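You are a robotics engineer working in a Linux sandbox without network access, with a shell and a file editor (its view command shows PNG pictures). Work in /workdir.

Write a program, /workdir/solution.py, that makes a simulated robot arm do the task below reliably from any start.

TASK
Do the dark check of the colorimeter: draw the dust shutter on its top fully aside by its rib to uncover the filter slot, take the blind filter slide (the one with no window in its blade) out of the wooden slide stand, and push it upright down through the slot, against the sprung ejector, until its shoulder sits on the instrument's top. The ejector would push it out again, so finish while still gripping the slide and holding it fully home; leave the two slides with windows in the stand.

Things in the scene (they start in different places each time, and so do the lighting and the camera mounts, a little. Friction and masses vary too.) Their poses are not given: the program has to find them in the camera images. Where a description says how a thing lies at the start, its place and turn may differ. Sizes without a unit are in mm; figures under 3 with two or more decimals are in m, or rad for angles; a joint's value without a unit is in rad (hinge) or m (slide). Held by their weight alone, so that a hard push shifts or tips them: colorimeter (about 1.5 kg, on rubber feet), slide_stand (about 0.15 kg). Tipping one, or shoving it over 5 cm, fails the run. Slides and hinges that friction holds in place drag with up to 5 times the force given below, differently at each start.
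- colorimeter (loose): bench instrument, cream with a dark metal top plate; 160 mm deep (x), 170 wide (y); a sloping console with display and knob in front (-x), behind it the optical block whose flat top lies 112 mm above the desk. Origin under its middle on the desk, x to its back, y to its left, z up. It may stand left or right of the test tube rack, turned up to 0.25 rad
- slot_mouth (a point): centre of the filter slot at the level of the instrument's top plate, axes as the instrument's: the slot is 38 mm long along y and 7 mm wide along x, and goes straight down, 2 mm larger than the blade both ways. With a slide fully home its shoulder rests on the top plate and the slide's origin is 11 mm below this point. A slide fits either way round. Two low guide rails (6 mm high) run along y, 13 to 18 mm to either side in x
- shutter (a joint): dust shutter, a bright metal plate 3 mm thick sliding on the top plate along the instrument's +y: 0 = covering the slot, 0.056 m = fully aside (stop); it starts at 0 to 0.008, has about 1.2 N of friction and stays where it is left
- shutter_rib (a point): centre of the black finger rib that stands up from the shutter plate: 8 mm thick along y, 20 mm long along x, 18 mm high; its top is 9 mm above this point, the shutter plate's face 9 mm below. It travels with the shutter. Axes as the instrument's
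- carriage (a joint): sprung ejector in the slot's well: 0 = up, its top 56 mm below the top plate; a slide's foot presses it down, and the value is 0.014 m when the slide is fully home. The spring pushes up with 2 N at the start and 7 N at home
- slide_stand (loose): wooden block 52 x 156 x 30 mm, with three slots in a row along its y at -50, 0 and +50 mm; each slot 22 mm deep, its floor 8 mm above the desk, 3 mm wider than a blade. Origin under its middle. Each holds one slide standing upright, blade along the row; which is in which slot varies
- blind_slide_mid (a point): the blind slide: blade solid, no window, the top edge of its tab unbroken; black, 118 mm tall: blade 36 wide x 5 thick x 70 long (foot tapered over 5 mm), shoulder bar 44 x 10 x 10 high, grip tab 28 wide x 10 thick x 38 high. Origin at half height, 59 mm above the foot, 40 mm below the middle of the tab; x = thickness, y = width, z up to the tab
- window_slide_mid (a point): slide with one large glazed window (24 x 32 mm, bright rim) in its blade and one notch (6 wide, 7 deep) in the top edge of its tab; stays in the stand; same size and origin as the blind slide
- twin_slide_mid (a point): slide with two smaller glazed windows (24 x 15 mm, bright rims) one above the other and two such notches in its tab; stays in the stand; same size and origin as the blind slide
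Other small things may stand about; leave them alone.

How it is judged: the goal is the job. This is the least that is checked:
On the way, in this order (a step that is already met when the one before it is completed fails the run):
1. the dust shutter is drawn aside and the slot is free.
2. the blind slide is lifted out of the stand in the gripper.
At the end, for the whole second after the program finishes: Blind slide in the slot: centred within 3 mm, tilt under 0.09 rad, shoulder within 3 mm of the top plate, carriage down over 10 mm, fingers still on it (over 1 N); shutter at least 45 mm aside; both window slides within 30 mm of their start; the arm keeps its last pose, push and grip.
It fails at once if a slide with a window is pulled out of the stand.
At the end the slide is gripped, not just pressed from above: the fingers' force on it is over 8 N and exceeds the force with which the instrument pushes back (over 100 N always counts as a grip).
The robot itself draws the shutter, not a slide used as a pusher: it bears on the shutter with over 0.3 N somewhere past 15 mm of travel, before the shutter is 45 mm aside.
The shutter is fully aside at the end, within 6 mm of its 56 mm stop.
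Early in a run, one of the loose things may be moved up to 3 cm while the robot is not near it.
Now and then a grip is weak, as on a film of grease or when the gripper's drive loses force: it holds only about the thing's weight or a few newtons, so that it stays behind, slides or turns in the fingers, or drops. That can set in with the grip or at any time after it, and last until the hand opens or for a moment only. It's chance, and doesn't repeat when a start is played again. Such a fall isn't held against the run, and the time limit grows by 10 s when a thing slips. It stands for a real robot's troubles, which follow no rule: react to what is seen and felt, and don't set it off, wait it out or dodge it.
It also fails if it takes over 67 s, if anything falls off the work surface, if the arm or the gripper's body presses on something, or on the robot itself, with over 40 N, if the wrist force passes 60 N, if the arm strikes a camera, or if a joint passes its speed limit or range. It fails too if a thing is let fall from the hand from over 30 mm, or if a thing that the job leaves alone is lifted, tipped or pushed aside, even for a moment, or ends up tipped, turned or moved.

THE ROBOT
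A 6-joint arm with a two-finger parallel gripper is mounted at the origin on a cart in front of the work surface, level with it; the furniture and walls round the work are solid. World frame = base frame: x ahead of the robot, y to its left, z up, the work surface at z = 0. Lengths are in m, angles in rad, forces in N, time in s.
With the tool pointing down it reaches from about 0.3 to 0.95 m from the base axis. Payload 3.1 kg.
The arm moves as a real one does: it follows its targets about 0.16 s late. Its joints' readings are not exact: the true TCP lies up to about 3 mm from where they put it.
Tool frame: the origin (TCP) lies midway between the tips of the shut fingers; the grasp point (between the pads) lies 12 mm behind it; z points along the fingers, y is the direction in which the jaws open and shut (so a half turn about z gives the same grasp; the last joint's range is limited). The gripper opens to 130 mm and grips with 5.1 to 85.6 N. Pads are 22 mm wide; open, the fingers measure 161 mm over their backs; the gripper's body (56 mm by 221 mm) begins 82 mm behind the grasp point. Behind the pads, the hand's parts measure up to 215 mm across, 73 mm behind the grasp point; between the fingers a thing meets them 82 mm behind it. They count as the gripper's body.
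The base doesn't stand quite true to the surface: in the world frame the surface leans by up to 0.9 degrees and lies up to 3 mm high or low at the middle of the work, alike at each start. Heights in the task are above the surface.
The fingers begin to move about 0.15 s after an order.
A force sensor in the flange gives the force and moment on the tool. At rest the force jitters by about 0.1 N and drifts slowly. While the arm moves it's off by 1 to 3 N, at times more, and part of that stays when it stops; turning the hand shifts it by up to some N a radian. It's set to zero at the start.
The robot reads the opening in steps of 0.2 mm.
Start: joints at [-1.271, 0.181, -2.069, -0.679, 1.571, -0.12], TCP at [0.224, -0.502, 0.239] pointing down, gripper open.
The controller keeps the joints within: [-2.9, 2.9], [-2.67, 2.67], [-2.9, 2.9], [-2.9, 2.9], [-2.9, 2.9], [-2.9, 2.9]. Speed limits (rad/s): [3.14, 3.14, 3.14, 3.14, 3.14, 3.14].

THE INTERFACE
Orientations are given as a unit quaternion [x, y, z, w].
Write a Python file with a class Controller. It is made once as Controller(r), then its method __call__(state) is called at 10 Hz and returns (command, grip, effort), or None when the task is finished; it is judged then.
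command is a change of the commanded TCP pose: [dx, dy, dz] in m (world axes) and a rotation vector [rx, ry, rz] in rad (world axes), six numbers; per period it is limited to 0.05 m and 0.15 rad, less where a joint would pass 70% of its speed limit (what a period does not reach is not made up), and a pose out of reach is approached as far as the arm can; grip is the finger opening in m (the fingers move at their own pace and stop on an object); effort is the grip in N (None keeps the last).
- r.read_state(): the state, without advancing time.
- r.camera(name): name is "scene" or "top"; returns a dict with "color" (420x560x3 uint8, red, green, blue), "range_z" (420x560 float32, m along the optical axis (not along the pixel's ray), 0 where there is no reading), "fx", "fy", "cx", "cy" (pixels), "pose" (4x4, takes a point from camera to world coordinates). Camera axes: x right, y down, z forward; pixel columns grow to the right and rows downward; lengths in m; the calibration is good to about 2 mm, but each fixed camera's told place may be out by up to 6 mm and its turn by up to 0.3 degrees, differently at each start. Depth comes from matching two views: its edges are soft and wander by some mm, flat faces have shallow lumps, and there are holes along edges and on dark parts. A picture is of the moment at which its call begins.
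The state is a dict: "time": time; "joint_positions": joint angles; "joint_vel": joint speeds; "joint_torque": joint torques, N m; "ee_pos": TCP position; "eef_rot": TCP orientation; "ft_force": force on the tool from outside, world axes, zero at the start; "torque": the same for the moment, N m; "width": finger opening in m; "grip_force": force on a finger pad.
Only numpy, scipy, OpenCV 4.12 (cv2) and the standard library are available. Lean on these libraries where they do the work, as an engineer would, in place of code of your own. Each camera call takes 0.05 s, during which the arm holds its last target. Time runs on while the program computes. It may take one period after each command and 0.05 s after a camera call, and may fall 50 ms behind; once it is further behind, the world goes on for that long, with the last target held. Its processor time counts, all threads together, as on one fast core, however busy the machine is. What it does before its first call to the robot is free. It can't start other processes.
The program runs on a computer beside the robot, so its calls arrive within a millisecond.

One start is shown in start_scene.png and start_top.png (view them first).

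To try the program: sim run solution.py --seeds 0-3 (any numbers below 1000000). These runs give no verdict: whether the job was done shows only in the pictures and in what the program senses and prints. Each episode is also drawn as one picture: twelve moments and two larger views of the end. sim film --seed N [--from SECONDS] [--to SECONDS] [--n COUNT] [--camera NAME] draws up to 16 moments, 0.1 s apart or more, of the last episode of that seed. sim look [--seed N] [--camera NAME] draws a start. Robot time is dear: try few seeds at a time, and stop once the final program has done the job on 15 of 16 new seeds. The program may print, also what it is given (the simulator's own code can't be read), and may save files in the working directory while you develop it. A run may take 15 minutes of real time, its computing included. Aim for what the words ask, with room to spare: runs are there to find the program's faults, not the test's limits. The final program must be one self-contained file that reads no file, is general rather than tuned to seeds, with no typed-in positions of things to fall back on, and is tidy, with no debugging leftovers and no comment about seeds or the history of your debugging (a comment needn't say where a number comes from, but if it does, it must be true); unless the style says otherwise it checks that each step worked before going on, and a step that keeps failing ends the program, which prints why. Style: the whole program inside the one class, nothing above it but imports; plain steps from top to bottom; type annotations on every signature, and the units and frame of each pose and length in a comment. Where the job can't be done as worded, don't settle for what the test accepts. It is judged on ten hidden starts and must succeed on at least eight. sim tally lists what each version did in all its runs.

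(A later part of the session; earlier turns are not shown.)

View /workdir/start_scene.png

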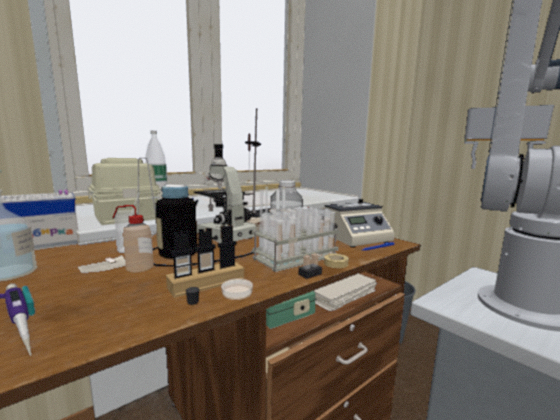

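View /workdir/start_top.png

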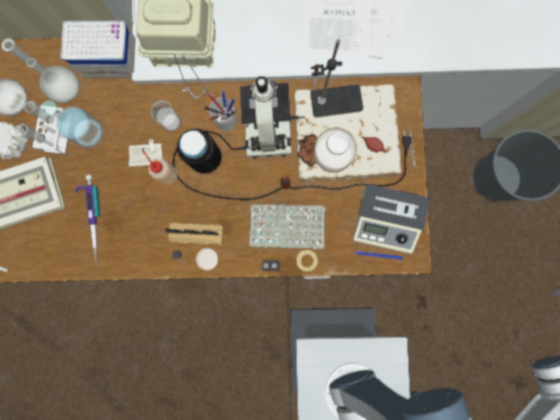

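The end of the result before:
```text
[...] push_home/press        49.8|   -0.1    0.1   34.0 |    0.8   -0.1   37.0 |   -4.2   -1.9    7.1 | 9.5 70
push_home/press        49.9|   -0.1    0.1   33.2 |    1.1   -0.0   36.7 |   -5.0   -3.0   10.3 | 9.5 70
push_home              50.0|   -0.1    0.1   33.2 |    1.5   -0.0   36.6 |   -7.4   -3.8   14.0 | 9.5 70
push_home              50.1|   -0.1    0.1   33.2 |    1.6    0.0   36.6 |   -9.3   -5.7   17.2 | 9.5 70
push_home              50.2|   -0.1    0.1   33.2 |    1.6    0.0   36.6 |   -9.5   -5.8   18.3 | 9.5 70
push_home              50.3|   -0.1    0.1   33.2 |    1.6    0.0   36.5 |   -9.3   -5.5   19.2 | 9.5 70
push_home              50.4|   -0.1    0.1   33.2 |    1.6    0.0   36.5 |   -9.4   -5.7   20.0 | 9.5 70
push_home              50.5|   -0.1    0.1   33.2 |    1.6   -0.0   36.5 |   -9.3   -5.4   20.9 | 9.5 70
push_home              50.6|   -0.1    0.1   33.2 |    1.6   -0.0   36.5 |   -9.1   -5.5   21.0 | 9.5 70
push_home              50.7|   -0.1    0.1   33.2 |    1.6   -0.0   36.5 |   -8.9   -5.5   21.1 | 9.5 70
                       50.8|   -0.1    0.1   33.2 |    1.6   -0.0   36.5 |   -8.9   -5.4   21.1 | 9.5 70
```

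```bash
cd /workdir && sed -n 280,625p solution.py
```

```text
        raise RuntimeError("the slide does not stay home")

    # ------------------------------------------------------------------ moving and feeling

    def command(self, goal: np.ndarray, steer: np.ndarray | None = None) -> np.ndarray:
        """The command that sends the tool to the pose `goal`.

        `steer` (3x3, world axes) picks the directions in which the arm's sag is trimmed out.
        """
        if steer is not None:
            due = (self.recent[0] + self.recent[1]) / 2  # the arm lags by about this much
            error = self.change(self.tool(), due)
            self.trim += 0.3 * np.r_[steer @ error[:3], error[3:]]
        self.goal = goal
        self.recent.append(goal)
        target = self.displace(goal, self.trim + np.r_[self.give, 0, 0, 0])
        step, self.sent = self.change(self.sent, target), target
        return step

    def move(self, goal: np.ndarray, speed: float = 0.35) -> Steps:
        """Go straight and smoothly to the pose `goal`, at `speed` (m/s) at the most."""
        start = self.goal
        way = self.change(start, goal)
        length, angle = np.linalg.norm(way[:3]), np.linalg.norm(way[3:])
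        duration = max(1.5 * length / speed, 1.5 * angle / 1.3, np.sqrt(6 * length / 1.2), 0.1)
        for t in np.linspace(0, 1, int(np.ceil(duration / self.PERIOD)) + 1)[1:]:
            yield self.command(self.displace(start, way * t * t * (3 - 2 * t)))

    def stand_back(self, thing: np.ndarray) -> Steps:
        """Wait in front of the pose `thing`, where the hand does not hide it from the cameras."""
        x, y, _ = self.local(self.desk, thing[:3, 3])
        yield from self.move(self.desk @ self.grasp(max(x - 0.16, 0.33), y, 0.22))
        yield from self.pause(2)

    def pause(self, periods: int) -> Steps:
        """Keep the goal for some periods."""
        for _ in range(periods):
            yield self.command(self.goal)

    def settle(self) -> Steps:
        """Come to rest exactly on the goal; returns the force reading there (N, world axes)."""
        yield from self.pause(3)
        forces = []
        for _ in range(4):
            yield self.command(self.goal, np.eye(3))
            forces.append(self.state["ft_force"])
        return np.mean(forces[1:], axis=0)

    def arrive_rising(self, goal: np.ndarray) -> Steps:
        """Come to rest on the pose `goal` from below, so that a lift from there goes straight.

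        The arm swings about 1 mm sideways whenever it turns from going down to going up.
        """
        yield from self.move(self.shift(z=-0.005) @ goal, 0.1)
        yield from self.settle()
        yield from self.move(goal)
        yield from self.pause(6)

    def ease_shut(self, across: np.ndarray) -> Steps:
        """Close lightly on a standing slide's tab, slowest where the pads set the slide upright.

        Returns the largest force (N) felt meanwhile along `across` (world axes), with its sign.
        """
        forces = []
        for opening in np.r_[0.022:0.012:-0.002, 0.0118:0.0096:-0.00015, [0.0096] * 3]:  # m
            self.opening = opening
            yield from self.pause(1)
            forces.append(self.state["ft_force"] @ across)
        felt = np.convolve(forces[10:], np.ones(3) / 3, "valid") - np.mean(forces[:10])
        return felt[np.argmax(abs(felt))]

    def touch(self, direction: np.ndarray, reach: float, speed: float, back: float) -> Steps:
        """Creep along `direction` (world axes) for up to `reach` (m) at `speed` (m/s).

        On contact, backs off by `back` (m) and returns the TCP's place (world); else None.
        """
        zero = yield from self.settle()
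        for _ in range(round(reach / speed / self.PERIOD)):
            yield self.command(self.shift(*direction * speed * self.PERIOD) @ self.goal, np.eye(3))
            if (zero - self.state["ft_force"]) @ direction > 2.5:
                contact = self.state["ee_pos"].copy()
                yield self.command(self.shift(*-direction * back) @ self.goal)
                return contact
        return None

    def press(self, slot: np.ndarray, hold: np.ndarray, zero: np.ndarray,
              depth: float, speed: float, limit: float) -> Steps:
        """Lower the foot to `depth` (m) at `speed` (m/s), giving way to the slot's walls.

        Stops early at `limit` (N) above the reading `zero`, or when the tab leaves the fingers.
        Returns the upward and the sideways force (N).
        """
        up = slot[:3, 2]
        for _ in range(100):
            force = self.state["ft_force"] - zero
            sideways = force - up * (force @ up)
            reached = self.foot_depth(slot, hold)
            if force @ up > limit or reached > depth or not self.holding():
                break
            self.comply(sideways - np.clip(sideways, -0.8, 0.8))
            steer = np.eye(3) if reached < -0.001 else np.zeros((3, 3))
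            yield self.command(self.shift(*-up * speed * self.PERIOD) @ self.goal, steer)
        return force @ up, np.linalg.norm(sideways)

    def comply(self, excess: np.ndarray) -> None:
        """Give way so as to shed part of the force `excess` (N, world axes) on the tool."""
        outward = self.state["ee_pos"][:2] / np.linalg.norm(self.state["ee_pos"][:2])
        soft = np.r_[0.75 * outward, 0.66]  # the wrist bends most easily this way
        sideways = np.array([-outward[1], outward[0], 0.0])
        compliance = (0.45 * np.outer(soft, soft) + 0.08 * np.outer(sideways, sideways)
                      + 0.055 * np.eye(3)) / 1000  # m/N
        self.give += 0.25 * compliance @ excess

    def close_jaws(self, effort: float) -> Steps:
        """Shut the jaws with `effort` (N) and wait until they stand still."""
        self.opening, self.effort = 0.0, effort
        yield from self.pause(4)
        for _ in range(10):
            before = self.state["width"]
            yield from self.pause(1)
            if abs(self.state["width"] - before) < 0.0003:
                return

    def open_jaws(self) -> Steps:
        """Let go, and drop what the arm gave way by while in contact."""
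        self.opening = self.OPEN
        yield from self.pause(3)
        self.give = np.zeros(3)

    def holding(self) -> bool:
        """Whether the jaws are shut on something as thick as a slide's tab."""
        return self.opening == 0 and 0.008 < self.state["width"] < 0.012

    def firm(self) -> bool:
        """Whether the pads press about as hard as they were told to."""
        return self.state["grip_force"] > 0.6 * self.effort

    def foot_depth(self, slot: np.ndarray, hold: np.ndarray) -> float:
        """How far (m) the foot is below the top plate, if the slide still sits as in `hold`."""
        return -self.local(slot, (self.tool() @ hold)[:3, 3])[2]

    # ------------------------------------------------------------------ seeing

    def find_desk(self) -> None:
        """Fit the work surface to the top camera's depth, and note that camera's error in height."""
        points = self.cloud(self.picture("top", 1))[::3, ::3].reshape(-1, 3)
        points = points[(abs(points[:, 2]) < 0.025) & (points[:, 0] > 0.3) & (points[:, 0] < 0.9)]
        terms = np.c_[points[:, :2], np.ones(len(points))]

        def misfit(plane: np.ndarray) -> np.ndarray:
            return terms @ plane - points[:, 2]

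        plane = least_squares(misfit, [0, 0, np.median(points[:, 2])], loss="arctan", f_scale=0.007).x
        self.desk = self.displace(np.eye(4), np.array([0, 0, plane[2], plane[1], -plane[0], 0]))
        self.bias[2] = -np.median(points[:, 2])  # the real surface lies about level with the base

    def find_slot(self) -> tuple[np.ndarray, float]:
        """The slot's pose and the shutter's travel (m), from the bright rails and shutter."""
        view = self.picture("top", 1)

        def parts(travel: float) -> list[list[Controller.Box]]:
            y = travel * 1000  # mm, slot frame
            return [[(-3.5, 3.5, -19, 19, 0, 0)],
                    [(-13, 13, y - 24, y + 24, 0, 3)] + self.RAILS,
                    [(-10, 10, y - 4, y + 4, 3, 21)]]

        def model(p: np.ndarray) -> tuple[np.ndarray, list[list[Controller.Box]]]:
            return self.desk @ self.shift(p[0], p[1], self.PLATE_HEIGHT, p[2]), parts(p[3])

        area = (-32, 32, -38, 105, 0, 0)  # mm, slot frame
        guesses = [self.search(view, 2, self.PLATE_HEIGHT, parts(travel), (0, 1, 0), area) + (travel,)
                   for travel in np.linspace(0.004, self.SHUTTER_STOP, 4)]
        found, match = self.refine(view, model, np.array(max(guesses)[1:]), area)
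        if match < 0.7:
            raise RuntimeError("the colorimeter's shutter and rails are not to be seen")
        return model(found)[0], found[3]

    def find_stand(self) -> np.ndarray:
        """The stand's pose, from its pale top and the black slides on it."""
        view = self.picture("top", 1)
        block = (-26, 26, -78, 78, 0, 30)  # mm, stand frame

        def model(p: np.ndarray) -> tuple[np.ndarray, list[list[Controller.Box]]]:
            top = block[:4] + (30, 30)
            return (self.desk @ self.shift(p[0], p[1], 0, p[2]),
                    [[block], [top], self.in_stand([self.BLADE] + self.HEAD, self.ROW)])

        area = (-36, 40, -92, 92, 30, 60)  # mm, stand frame
        guess = self.search(view, 0, 0.03, [[block], [(0, 12, -70, 70, 0, 0)]], (1, -0.5), area)
        found, match = self.refine(view, model, np.array(guess[1:]), area)
        if match < 0.6:
            raise RuntimeError("the slide stand is not to be seen")
        return model(found)[0]

    def in_stand(self, boxes: list[Box], places: tuple[float, ...]) -> list[Box]:
        """What shows of a slide's `boxes` at each of `places` (m along y), in the stand frame."""
        rise = self.STAND_FLOOR * 1000  # mm
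        return [(x0, x1, y0 + y * 1000, y1 + y * 1000, max(z0 + rise, 30), z1 + rise)
                for y in places for x0, x1, y0, y1, z0, z1 in boxes]

    def find_blind(self, stand: np.ndarray) -> float:
        """The blind slide's place (m along the stand's y): the one on which no window shows."""
        votes = self.windows_from_side(stand) + self.windows_from_top(stand)
        first, second, _ = np.argsort(votes)
        if votes[second] - votes[first] < 0.3:
            raise RuntimeError("the blind slide cannot be told from the others")
        return self.ROW[first]

    def stands_at(self, stand: np.ndarray, place: float) -> bool:
        """Whether a slide's black head shows upright at `place` (m along the stand's y)."""
        view = self.picture("top", 1)
        window = u, v, w, h = self.bounds(view, stand, (-26, 26, -78, 78, 30, 126))
        layers = [[(-26, 26, -78, 78, 30, 30)], self.in_stand(self.HEAD, (place,))]
        cover = self.render(view, stand, layers, window)
        warmth = view["light"][v:v + h, u:u + w] @ (1, 0, -1)  # high on wood, nil on a slide
        return np.median(warmth[cover[..., 2] > 0.7]) < 0.3 * np.median(warmth[cover[..., 1] > 0.7])

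    def windows_from_side(self, stand: np.ndarray) -> np.ndarray:
        """Per slide, from the scene camera: +1 = a window, -1 = a black blade, 0 = hidden."""
        view = self.picture("scene", 3)
        grey = view["grey"]
        beyond = view["range_z"] - self.on_plane(view, stand)[1]  # m behind the row of slides
        known = view["range_z"] > 0
        hidden, behind = known & (beyond < -0.04), known & (beyond > 0.04)

        # The two cameras disagree a little: slide the tabs' outline onto the black shapes.
        u, v, w, h = window = self.bounds(view, stand, (-5, 5, -85, 85, 25, 138))
        play = round(0.018 * view["fx"] / np.linalg.norm(view["pose"][:3, 3] - stand[:3, 3]))  # pixels
        heads = self.render(view, stand, [self.in_stand(self.HEAD, self.ROW)], window)[..., 1]
        upper = self.render(view, stand, [[(0, 0, -85, 85, 78, 138)]], window)[..., 1]
        black = (np.clip((80 - grey) / 30, 0, 1) * ~behind * ~hidden).astype(np.float32)
        fit = cv2.matchTemplate(black[v - play:v + h + play, u - play:u + w + play],
                                heads - 0.5 * upper, cv2.TM_CCORR)
        du, dv = np.array(cv2.minMaxLoc(fit)[3]) - play
        crop = np.s_[v + dv:v + dv + h, u + du:u + du + w]
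        grey, shown = grey[crop], ~hidden[crop]

        ink = np.percentile(grey[heads > 0.8], 30)
        brighter, share = np.zeros(3), np.zeros(3)
        for i, y in enumerate(self.ROW):
            pane = self.render(view, stand, [self.in_stand([self.WINDOW], (y,))], window)[..., 1] > 0.5
            share[i] = shown[pane].mean()
            if share[i] > 0:
                brighter[i] = np.percentile(grey[pane & shown], 30) - ink
        clearest = max(brighter[share > 0.5].max(initial=0), 25)  # grey levels
        return np.clip(3 * brighter / clearest - 1.2, -1, 1) * share

    def windows_from_top(self, stand: np.ndarray) -> np.ndarray:
        """Per slide, from the top camera: as above, but 0 when it sees the blades edge on."""
        view = self.picture("top", 1)
        window = u, v, w, h = self.bounds(view, stand, (-20, 20, -72, 72, 30, 126))
        panes = [self.in_stand([self.WINDOW], (y,)) for y in self.ROW]
        layers = [[(-26, 26, -78, 78, 30, 30)], self.in_stand([self.BLADE], self.ROW), *panes,
                  self.in_stand(self.HEAD, self.ROW)]
        cover = self.render(view, stand, layers, window).reshape(w * h, -1)
        light = view["light"][v:v + h, u:u + w].reshape(w * h, 3)
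        # How much bluer and brighter each pane is than the slides' black; the wood counts little.
        terms = np.c_[cover[:, :2], cover[:, 2:].sum(axis=1), cover[:, 3:6]]
        extra = np.linalg.lstsq(terms, light[:, 2] - 0.3 * light[:, 0], rcond=None)[0][3:]
        return np.clip((extra - 0.1) / 0.15, -1, 1) * np.minimum(cover[:, 3:6].sum(axis=0) / 4, 0.8)

    def find_hold(self, shots: list[tuple[np.ndarray, dict]], backdrop: dict) -> np.ndarray | None:
        """The slide's pose in the tool frame, from (tool pose, view) pairs, edge on to face on.

        The camera's own error drops out: up and down by the fingertip's edge on the black tab,
        sideways by the edge-on view, since the pads fix the slide's plane.
        """
        upright = np.linalg.inv(self.grasp(turn=np.pi / 2))  # a slide's axes at the TCP, tool frame
        tool, view = shots[-1]
        points = self.on_plane(view, tool @ upright)[0][..., 1:]  # m, y and z from the TCP
        near = (np.linalg.norm(points, axis=2) < 0.135) & (points[..., 1] < 0.02)
        near &= backdrop["grey"] > 60
        dark = 1.3 * np.percentile(view["grey"][near], 4) + 22  # grey level
        black = (near & (view["grey"] < dark)).astype(np.uint8)
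        _, labels, stats, _ = cv2.connectedComponentsWithStats(black)
        if len(stats) < 2:
            return None
        shape = labels == 1 + np.argmax(stats[1:, cv2.CC_STAT_AREA])
        ink = np.median(view["grey"][shape])

        # A first guess from the long axis of that black shape.
        middle = points[shape].mean(axis=0)
        axis = np.linalg.svd(points[shape] - middle, full_matrices=False)[2][0]
        axis *= -np.sign(middle @ axis)
        foot = middle + axis * np.percentile((points[shape] - middle) @ axis, 1)
        seen = np.r_[foot, np.arctan2(-axis[0], axis[1])]

        # Where the near finger starts to hide the black tab is the height of the TCP.
        side = np.sign(self.local(tool @ upright, view["pose"][:3, 3])[0])
        y, z = np.mgrid[-0.003:0.003:3j, -0.016:0.022:39j]  # m from the TCP, on the finger's face
        pixels = self.project(view, self.place(tool @ upright, np.dstack([0 * y + 0.01 * side, y, z])))
        line = cv2.remap(view["grey"], pixels.astype(np.float32), None, cv2.INTER_LINEAR).mean(axis=0)
        tips = z[0, 0] + 0.001 * (np.sum(line < (ink + line[-6:].mean()) / 2) - 0.5)  # m

        for guess in (seen, np.array([0, tips - self.GRIP_HEIGHT, 0])):
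            hold = self.fit_hold(shots, backdrop, guess, ink, tips)
            if hold is not None:
                return hold
        print("The slide in the hand does not look as it should.")
        return None

    def fit_hold(self, shots: list[tuple[np.ndarray, dict]], backdrop: dict, guess: np.ndarray,
                 ink: float, tips: float) -> np.ndarray | None:
        """Fit the slide's outline, of grey level `ink`, below fingertips seen `tips` (m) too high.

        `guess` is the foot's y and z (m from the TCP, slide's axes) and the slide's turn about x
        (rad). Returns the slide's pose in the tool frame, or None if the fit is poor.
        """
        upright = np.linalg.inv(self.grasp(turn=np.pi / 2))

        def hold(p: np.ndarray) -> np.ndarray:
            return upright @ self.displace(np.eye(4), np.array([0, p[0], p[1], p[2], 0, 0]))

        crops = []
        for tool, view in shots:
            u, v, w, h = self.bounds(view, tool @ hold(guess), (-18, 18, -34, 34, -12, 90))
            top = max(v, round(self.project(view, tool[:3, 3] + [0, 0, tips - 0.006])[1]))
            if v + h - top < 5:
                return None
            crop = np.s_[top:v + h, u:u + w]
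            contrast = backdrop["grey"][crop] - ink
            black = (backdrop["grey"] - view["grey"])[crop] / np.maximum(contrast, 25)
            crops.append((tool, view, (u, top, w, v + h - top), black, contrast > 25))

        def misfit(p: np.ndarray) -> np.ndarray:
            errors = []
            for tool, view, window, black, telling in crops:
                pose = self.shift(*view["pose"][:3, 0] * p[3]) @ tool @ hold(p)  # p[3]: camera error, m
                cover = self.render(view, pose, [[self.BLADE] + self.HEAD], window)[..., 1]
                errors.append((cover - black)[telling])
            return np.concatenate(errors)

        fit = self.solve(misfit, np.r_[guess, 0], np.array([0.0005, 0.0005, 0.008, 0.0005]), 0.3)
        return hold(fit.x - [0, tips, 0, 0]) if fit.fun.std() < 0.25 else None

    def picture(self, name: str, count: int) -> dict:
        """A camera's view over `count` frames, with "grey" (0 to 255) and linear "light" (0 to 1)."""
        frames = [self.robot.camera(name) for _ in range(count)]
        colour = np.mean([frame["color"] for frame in frames], axis=0, dtype=np.float32)
        return frames[0] | {"grey": cv2.cvtColor(colour, cv2.COLOR_RGB2GRAY),
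                            "light": cv2.pow(colour / 255, 2.2)}

    def search(self, view: dict, channel: int, height: float, layers: list[list[Box]],
               shades: tuple[float, ...], area: Box) -> tuple[float, float, float, float]:
        """Find the plan of `layers`, drawn in `shades`, at `height` (m) above the desk.
```

```bash
cd /workdir && sim run solution.py --seeds 400-407 > scratch/f1.log 2>&1; cat scratch/f1.log; sim tally | tail -3; cat scratch/mont.py
```

```text
seed 400: ran (44.5 s, 0.05 s of it while the program computed)
  peaks (forces smoothed over 0.04 s; joint_speed as a share of its limit): {'wrist_N': 23.1, 'joint_speed': 0.37}
  printed:
    The slide is home, 69.4 mm deep, held down with 21.2 N.
seed 401: ran (43.28 s, 0.23 s of it while the program computed)
  peaks (forces smoothed over 0.04 s; joint_speed as a share of its limit): {'wrist_N': 23.61, 'joint_speed': 0.45}
  printed:
    The slide is home, 68.7 mm deep, held down with 19.9 N.
seed 402: ran (51.0 s, 0.15 s of it while the program computed)
  peaks (forces smoothed over 0.04 s; joint_speed as a share of its limit): {'wrist_N': 22.04, 'joint_speed': 0.4}
  printed:
    The grip on the slide is not firm; gripping anew.
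    The slide is home, 67.8 mm deep, held down with 19.8 N.
seed 403: ran (50.73 s, 0.18 s of it while the program computed)
  peaks (forces smoothed over 0.04 s; joint_speed as a share of its limit): {'wrist_N': 19.74, 'joint_speed': 0.38}
  printed:
    The slide is home, 67.8 mm deep, held down with 19.5 N.
seed 404: ran (42.7 s, 0.05 s of it while the program computed)
  peaks (forces smoothed over 0.04 s; joint_speed as a share of its limit): {'wrist_N': 24.33, 'joint_speed': 0.48}
  printed:
    The slide is home, 68.2 mm deep, held down with 18.0 N.
seed 405: ran (46.78 s, 0.23 s of it while the program computed)
  peaks (forces smoothed over 0.04 s; joint_speed as a share of its limit): {'wrist_N': 26.26, 'joint_speed': 0.39}
  printed:
    The slide is home, 67.5 mm deep, held down with 21.3 N.
seed 406: ran (44.41 s, 0.06 s of it while the program computed)
  peaks (forces smoothed over 0.04 s; joint_speed as a share of its limit): {'wrist_N': 24.49, 'joint_speed': 0.42}
  printed:
    The slide is home, 67.9 mm deep, held down with 19.8 N.
seed 407: ran (43.81 s, 0.16 s of it while the program computed)
  peaks (forces smoothed over 0.04 s; joint_speed as a share of its limit): {'wrist_N': 24.46, 'joint_speed': 0.45}
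  printed:
    The slide is home, 69.4 mm deep, held down with 21.1 N.
seed 400 drawn, picture: /workdir/pics/film_119_400.png
seed 401 drawn, picture: /workdir/pics/film_119_401.png
seed 402 drawn, picture: /workdir/pics/film_119_402.png
seed 403 drawn, picture: /workdir/pics/film_119_403.png
seed 404 drawn, picture: /workdir/pics/film_119_404.png
seed 405 drawn, picture: /workdir/pics/film_119_405.png
seed 406 drawn, picture: /workdir/pics/film_119_406.png
seed 407 drawn, picture: /workdir/pics/film_119_407.png
8 run
version 15, solution.py: 8 runs, on seeds 300-307; peak wrist force 25 N, highest fall 7 mm, largest shift of a thing to be left alone 18 mm
version 16, scratch/dev.py: 3 runs, on seeds 12,210,307; peak wrist force 25 N, highest fall 0 mm, largest shift of a thing to be left alone 1 mm
version 17, solution.py as it stands: 8 runs, on seeds 400-407; peak wrist force 26 N, highest fall 9 mm, largest shift of a thing to be left alone 1 mm
import re,cv2,sys,numpy as np
F=re.findall(r'picture: (\S+)',''.join(open(f).read() for f in sys.argv[1:]));T=[]
for f in F:
    J=cv2.imread(f);I=J[675+175:675+325,600+140:600+440];I=(255*(I/255)**.7).astype(np.uint8);I=cv2.resize(I,(493,230),interpolation=cv2.INTER_CUBIC);cv2.putText(I,f[-7:-4],(0,20),0,.6,(0,0,255),2)
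    T.append(np.vstack([I,cv2.resize(J[675+200:675+290,130:470],(493,131),interpolation=cv2.INTER_CUBIC)]))
cv2.imwrite('/workdir/scratch/a.png',np.vstack([np.hstack(T[i:i+4]) for i in range(0,len(T),4)]))
```

```bash
cd /workdir && sim run solution.py --seeds 408-415 > scratch/f2.log 2>&1; grep -v drawn scratch/f2.log; sim tally | tail -1; python3 scratch/mont.py scratch/f1.log scratch/f2.log
```

View /workdir/scratch/a.png

```text
seed 408: ran (55.0 s, 0.15 s of it while the program computed)
  peaks (forces smoothed over 0.04 s; joint_speed as a share of its limit): {'wrist_N': 21.49, 'joint_speed': 0.47}
  printed:
    The slide is home, 68.9 mm deep, held down with 18.3 N.
seed 409: ran (43.8 s, 0.05 s of it while the program computed)
  peaks (forces smoothed over 0.04 s; joint_speed as a share of its limit): {'wrist_N': 23.68, 'joint_speed': 0.45}
  printed:
    The slide is home, 67.4 mm deep, held down with 19.9 N.
seed 410: ran (42.13 s, 0.08 s of it while the program computed)
  peaks (forces smoothed over 0.04 s; joint_speed as a share of its limit): {'wrist_N': 26.0, 'joint_speed': 0.48}
  printed:
    The slide is home, 68.5 mm deep, held down with 19.7 N.
seed 411: ran (46.5 s, 0.25 s of it while the program computed)
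  peaks (forces smoothed over 0.04 s; joint_speed as a share of its limit): {'wrist_N': 23.76, 'joint_speed': 0.41}
  printed:
    The slide is home, 66.8 mm deep, held down with 23.1 N.
seed 412: ran (42.72 s, 0.27 s of it while the program computed)
  peaks (forces smoothed over 0.04 s; joint_speed as a share of its limit): {'wrist_N': 20.95, 'joint_speed': 0.53}
  printed:
    The slide is home, 68.9 mm deep, held down with 19.0 N.
seed 413: ran (41.76 s, 0.21 s of it while the program computed)
  peaks (forces smoothed over 0.04 s; joint_speed as a share of its limit): {'wrist_N': 21.04, 'joint_speed': 0.52}
  printed:
    The slide is home, 67.7 mm deep, held down with 18.5 N.
seed 414: ran (54.43 s, 0.07 s of it while the program computed)
  peaks (forces smoothed over 0.04 s; joint_speed as a share of its limit): {'wrist_N': 25.01, 'joint_speed': 0.45}
  printed:
    The grip on the slide is not firm; gripping anew.
    The slide is home, 67.8 mm deep, held down with 20.1 N.
seed 415: ran (43.28 s, 0.12 s of it while the program computed)
  peaks (forces smoothed over 0.04 s; joint_speed as a share of its limit): {'wrist_N': 25.32, 'joint_speed': 0.43}
  printed:
    The slide is home, 67.5 mm deep, held down with 22.1 N.
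8 run
version 17, solution.py as it stands: 16 runs, on seeds 400-415; peak wrist force 26 N, highest fall 9 mm, largest shift of a thing to be left alone 1 mm
```

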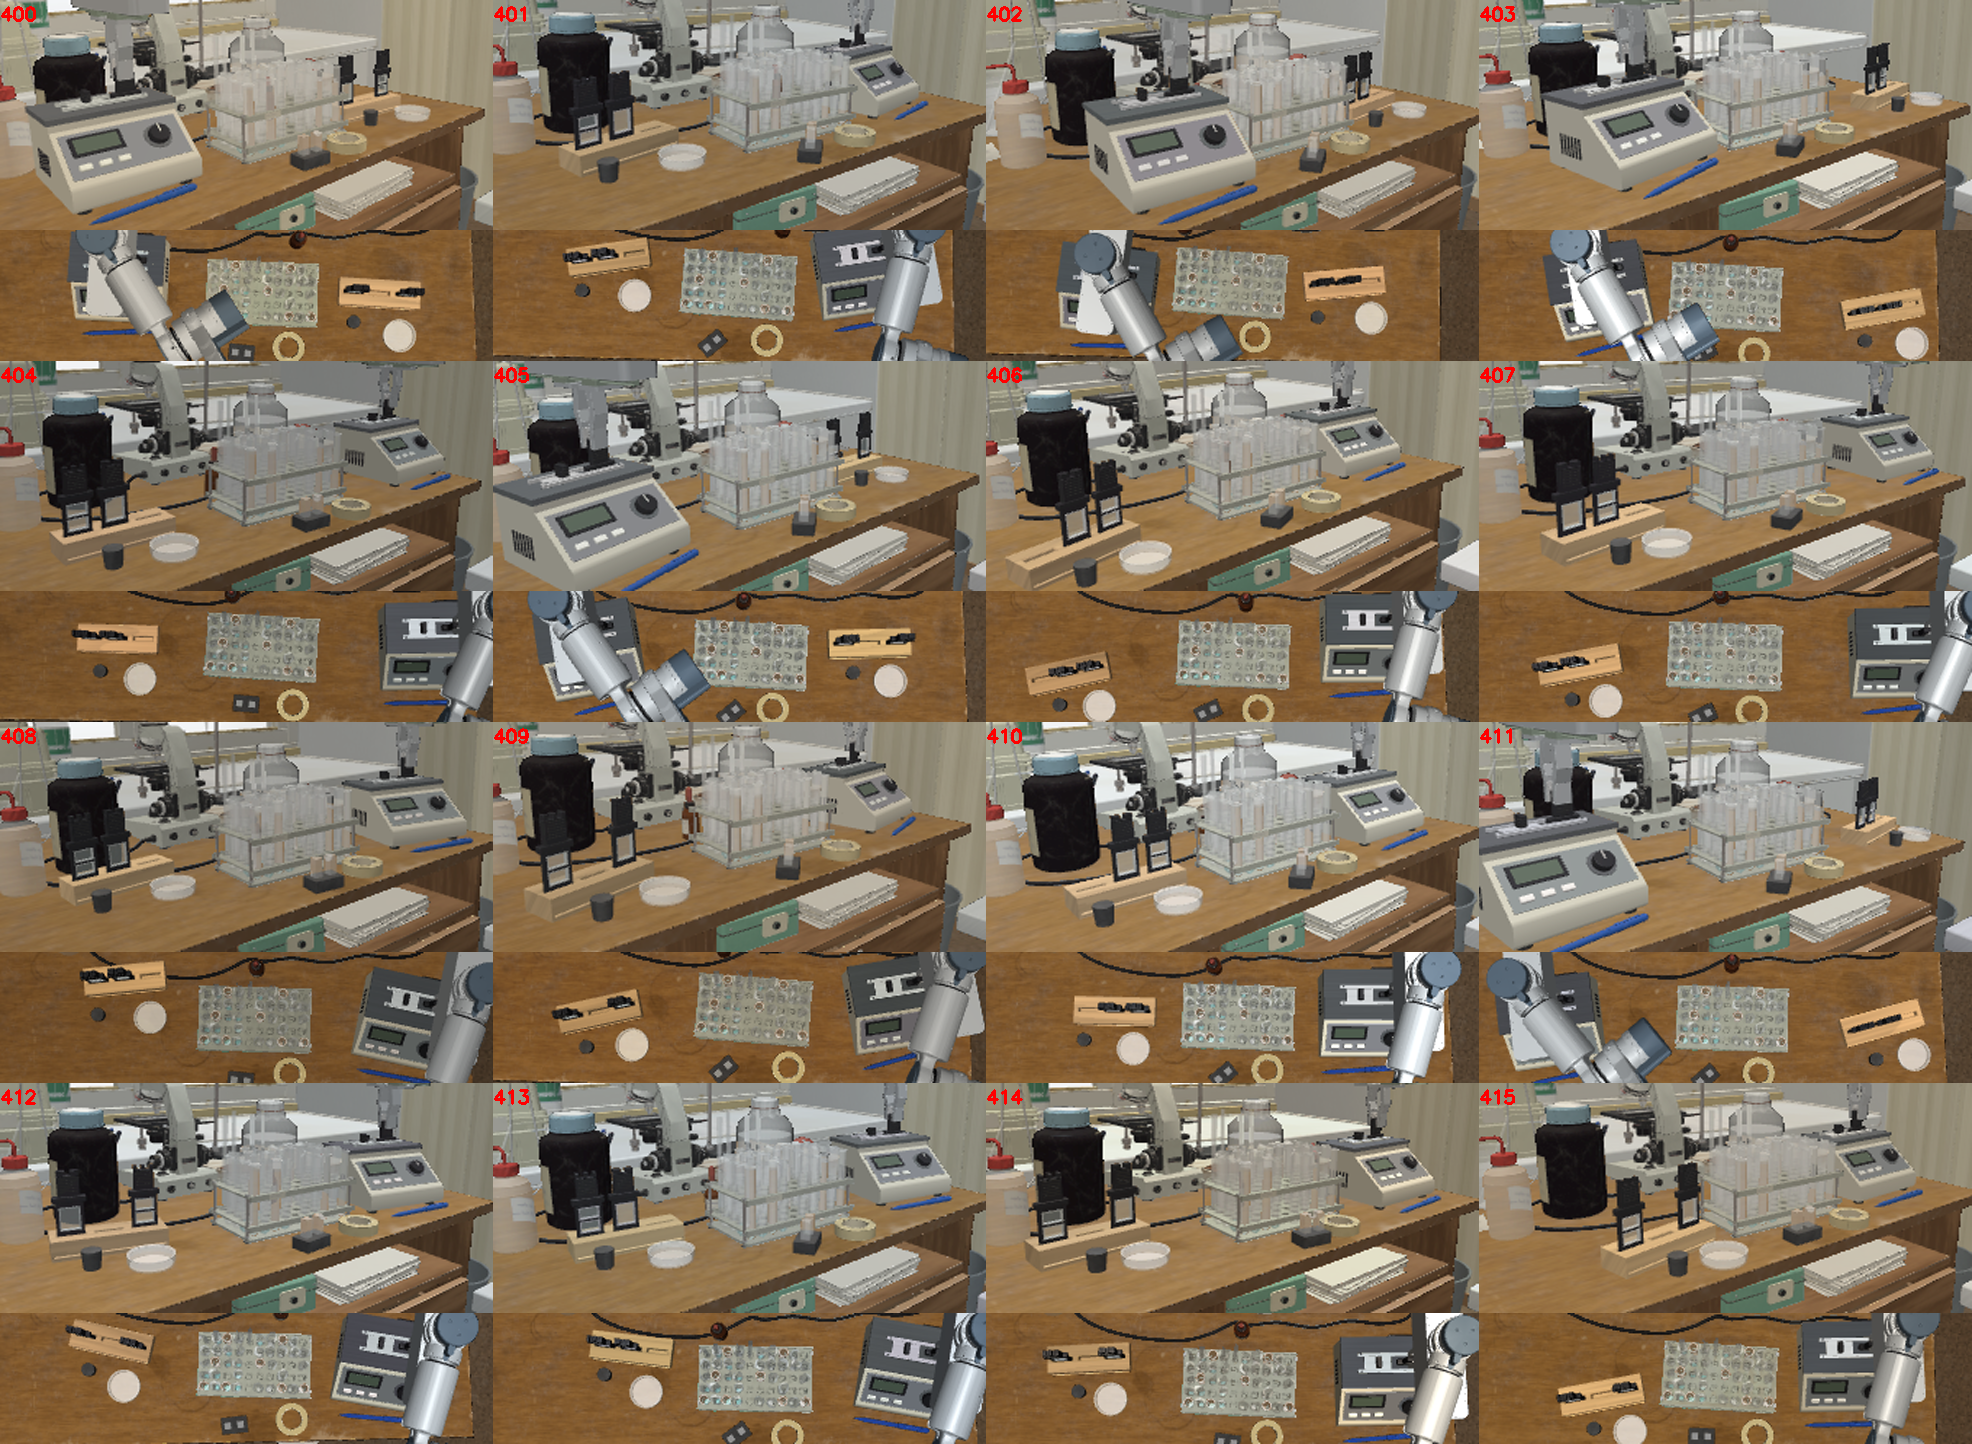

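```bash
cd /workdir && mv d scratch/d_final 2>/dev/null; rm -rf __pycache__; grep -nE "dbg|lambda|seed|open\(|pickle|TODO" solution.py; python3 - <<'E'
import ast
t=ast.parse(open('/workdir/solution.py').read())
print([type(n).__name__ for n in t.body])
for n in ast.walk(t):
    if isinstance(n,ast.FunctionDef):
        if n.returns is None or any(a.annotation is None and a.arg!='self' for a in n.args.args): print('missing',n.name)
names=[n.name for n in t.body[-1].body if isinstance(n,ast.FunctionDef)]
s=open('/workdir/solution.py').read()
print([n for n in names if 'self.'+n not in s])
E
wc -l solution.py; ls; sim tally
```

```text
['Import', 'ImportFrom', 'ImportFrom', 'ImportFrom', 'Import', 'Import', 'ImportFrom', 'ImportFrom', 'ClassDef']
['__init__', '__call__']
762 solution.py
pics
scratch
solution.py
start_scene.png
start_top.png
versions 1-5: 20 runs
version 6, cap.py: 40 runs, on seeds 100-139; peak wrist force 0 N, highest fall 0 mm, largest shift of a thing to be left alone 2 mm
version 7, dev.py: 12 runs, on seeds 12-23; peak wrist force 28 N, highest fall 0 mm, largest shift of a thing to be left alone 17 mm
version 8, f_miss.py: 1 runs, on seeds 30; peak wrist force 25 N, highest fall 0 mm, largest shift of a thing to be left alone 1 mm
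version 9, f_turn.py: 1 runs, on seeds 31; peak wrist force 24 N, highest fall 0 mm, largest shift of a thing to be left alone 17 mm
version 10, f_behind.py: 1 runs, on seeds 32; peak wrist force 23 N, highest fall 0 mm, largest shift of a thing to be left alone 1 mm
version 11, f_plate.py: 1 runs, on seeds 33; peak wrist force 21 N, highest fall 6 mm, largest shift of a thing to be left alone 2 mm
version 12, solution.py: 16 runs, on seeds 200-215; peak wrist force 26 N, highest fall 0 mm, largest shift of a thing to be left alone 21 mm
version 13, dev.py: 3 runs, on seeds 9,203,210; peak wrist force 25 N, highest fall 0 mm, largest shift of a thing to be left alone 20 mm
version 14, scratch/dev.py: 5 runs, on seeds 12,15,203,210,307; peak wrist force 25 N, highest fall 0 mm, largest shift of a thing to be left alone 18 mm
version 15, solution.py: 8 runs, on seeds 300-307; peak wrist force 25 N, highest fall 7 mm, largest shift of a thing to be left alone 18 mm
version 16, scratch/dev.py: 3 runs, on seeds 12,210,307; peak wrist force 25 N, highest fall 0 mm, largest shift of a thing to be left alone 1 mm
version 17, solution.py as it stands: 16 runs, on seeds 400-415; peak wrist force 26 N, highest fall 9 mm, largest shift of a thing to be left alone 1 mm
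```

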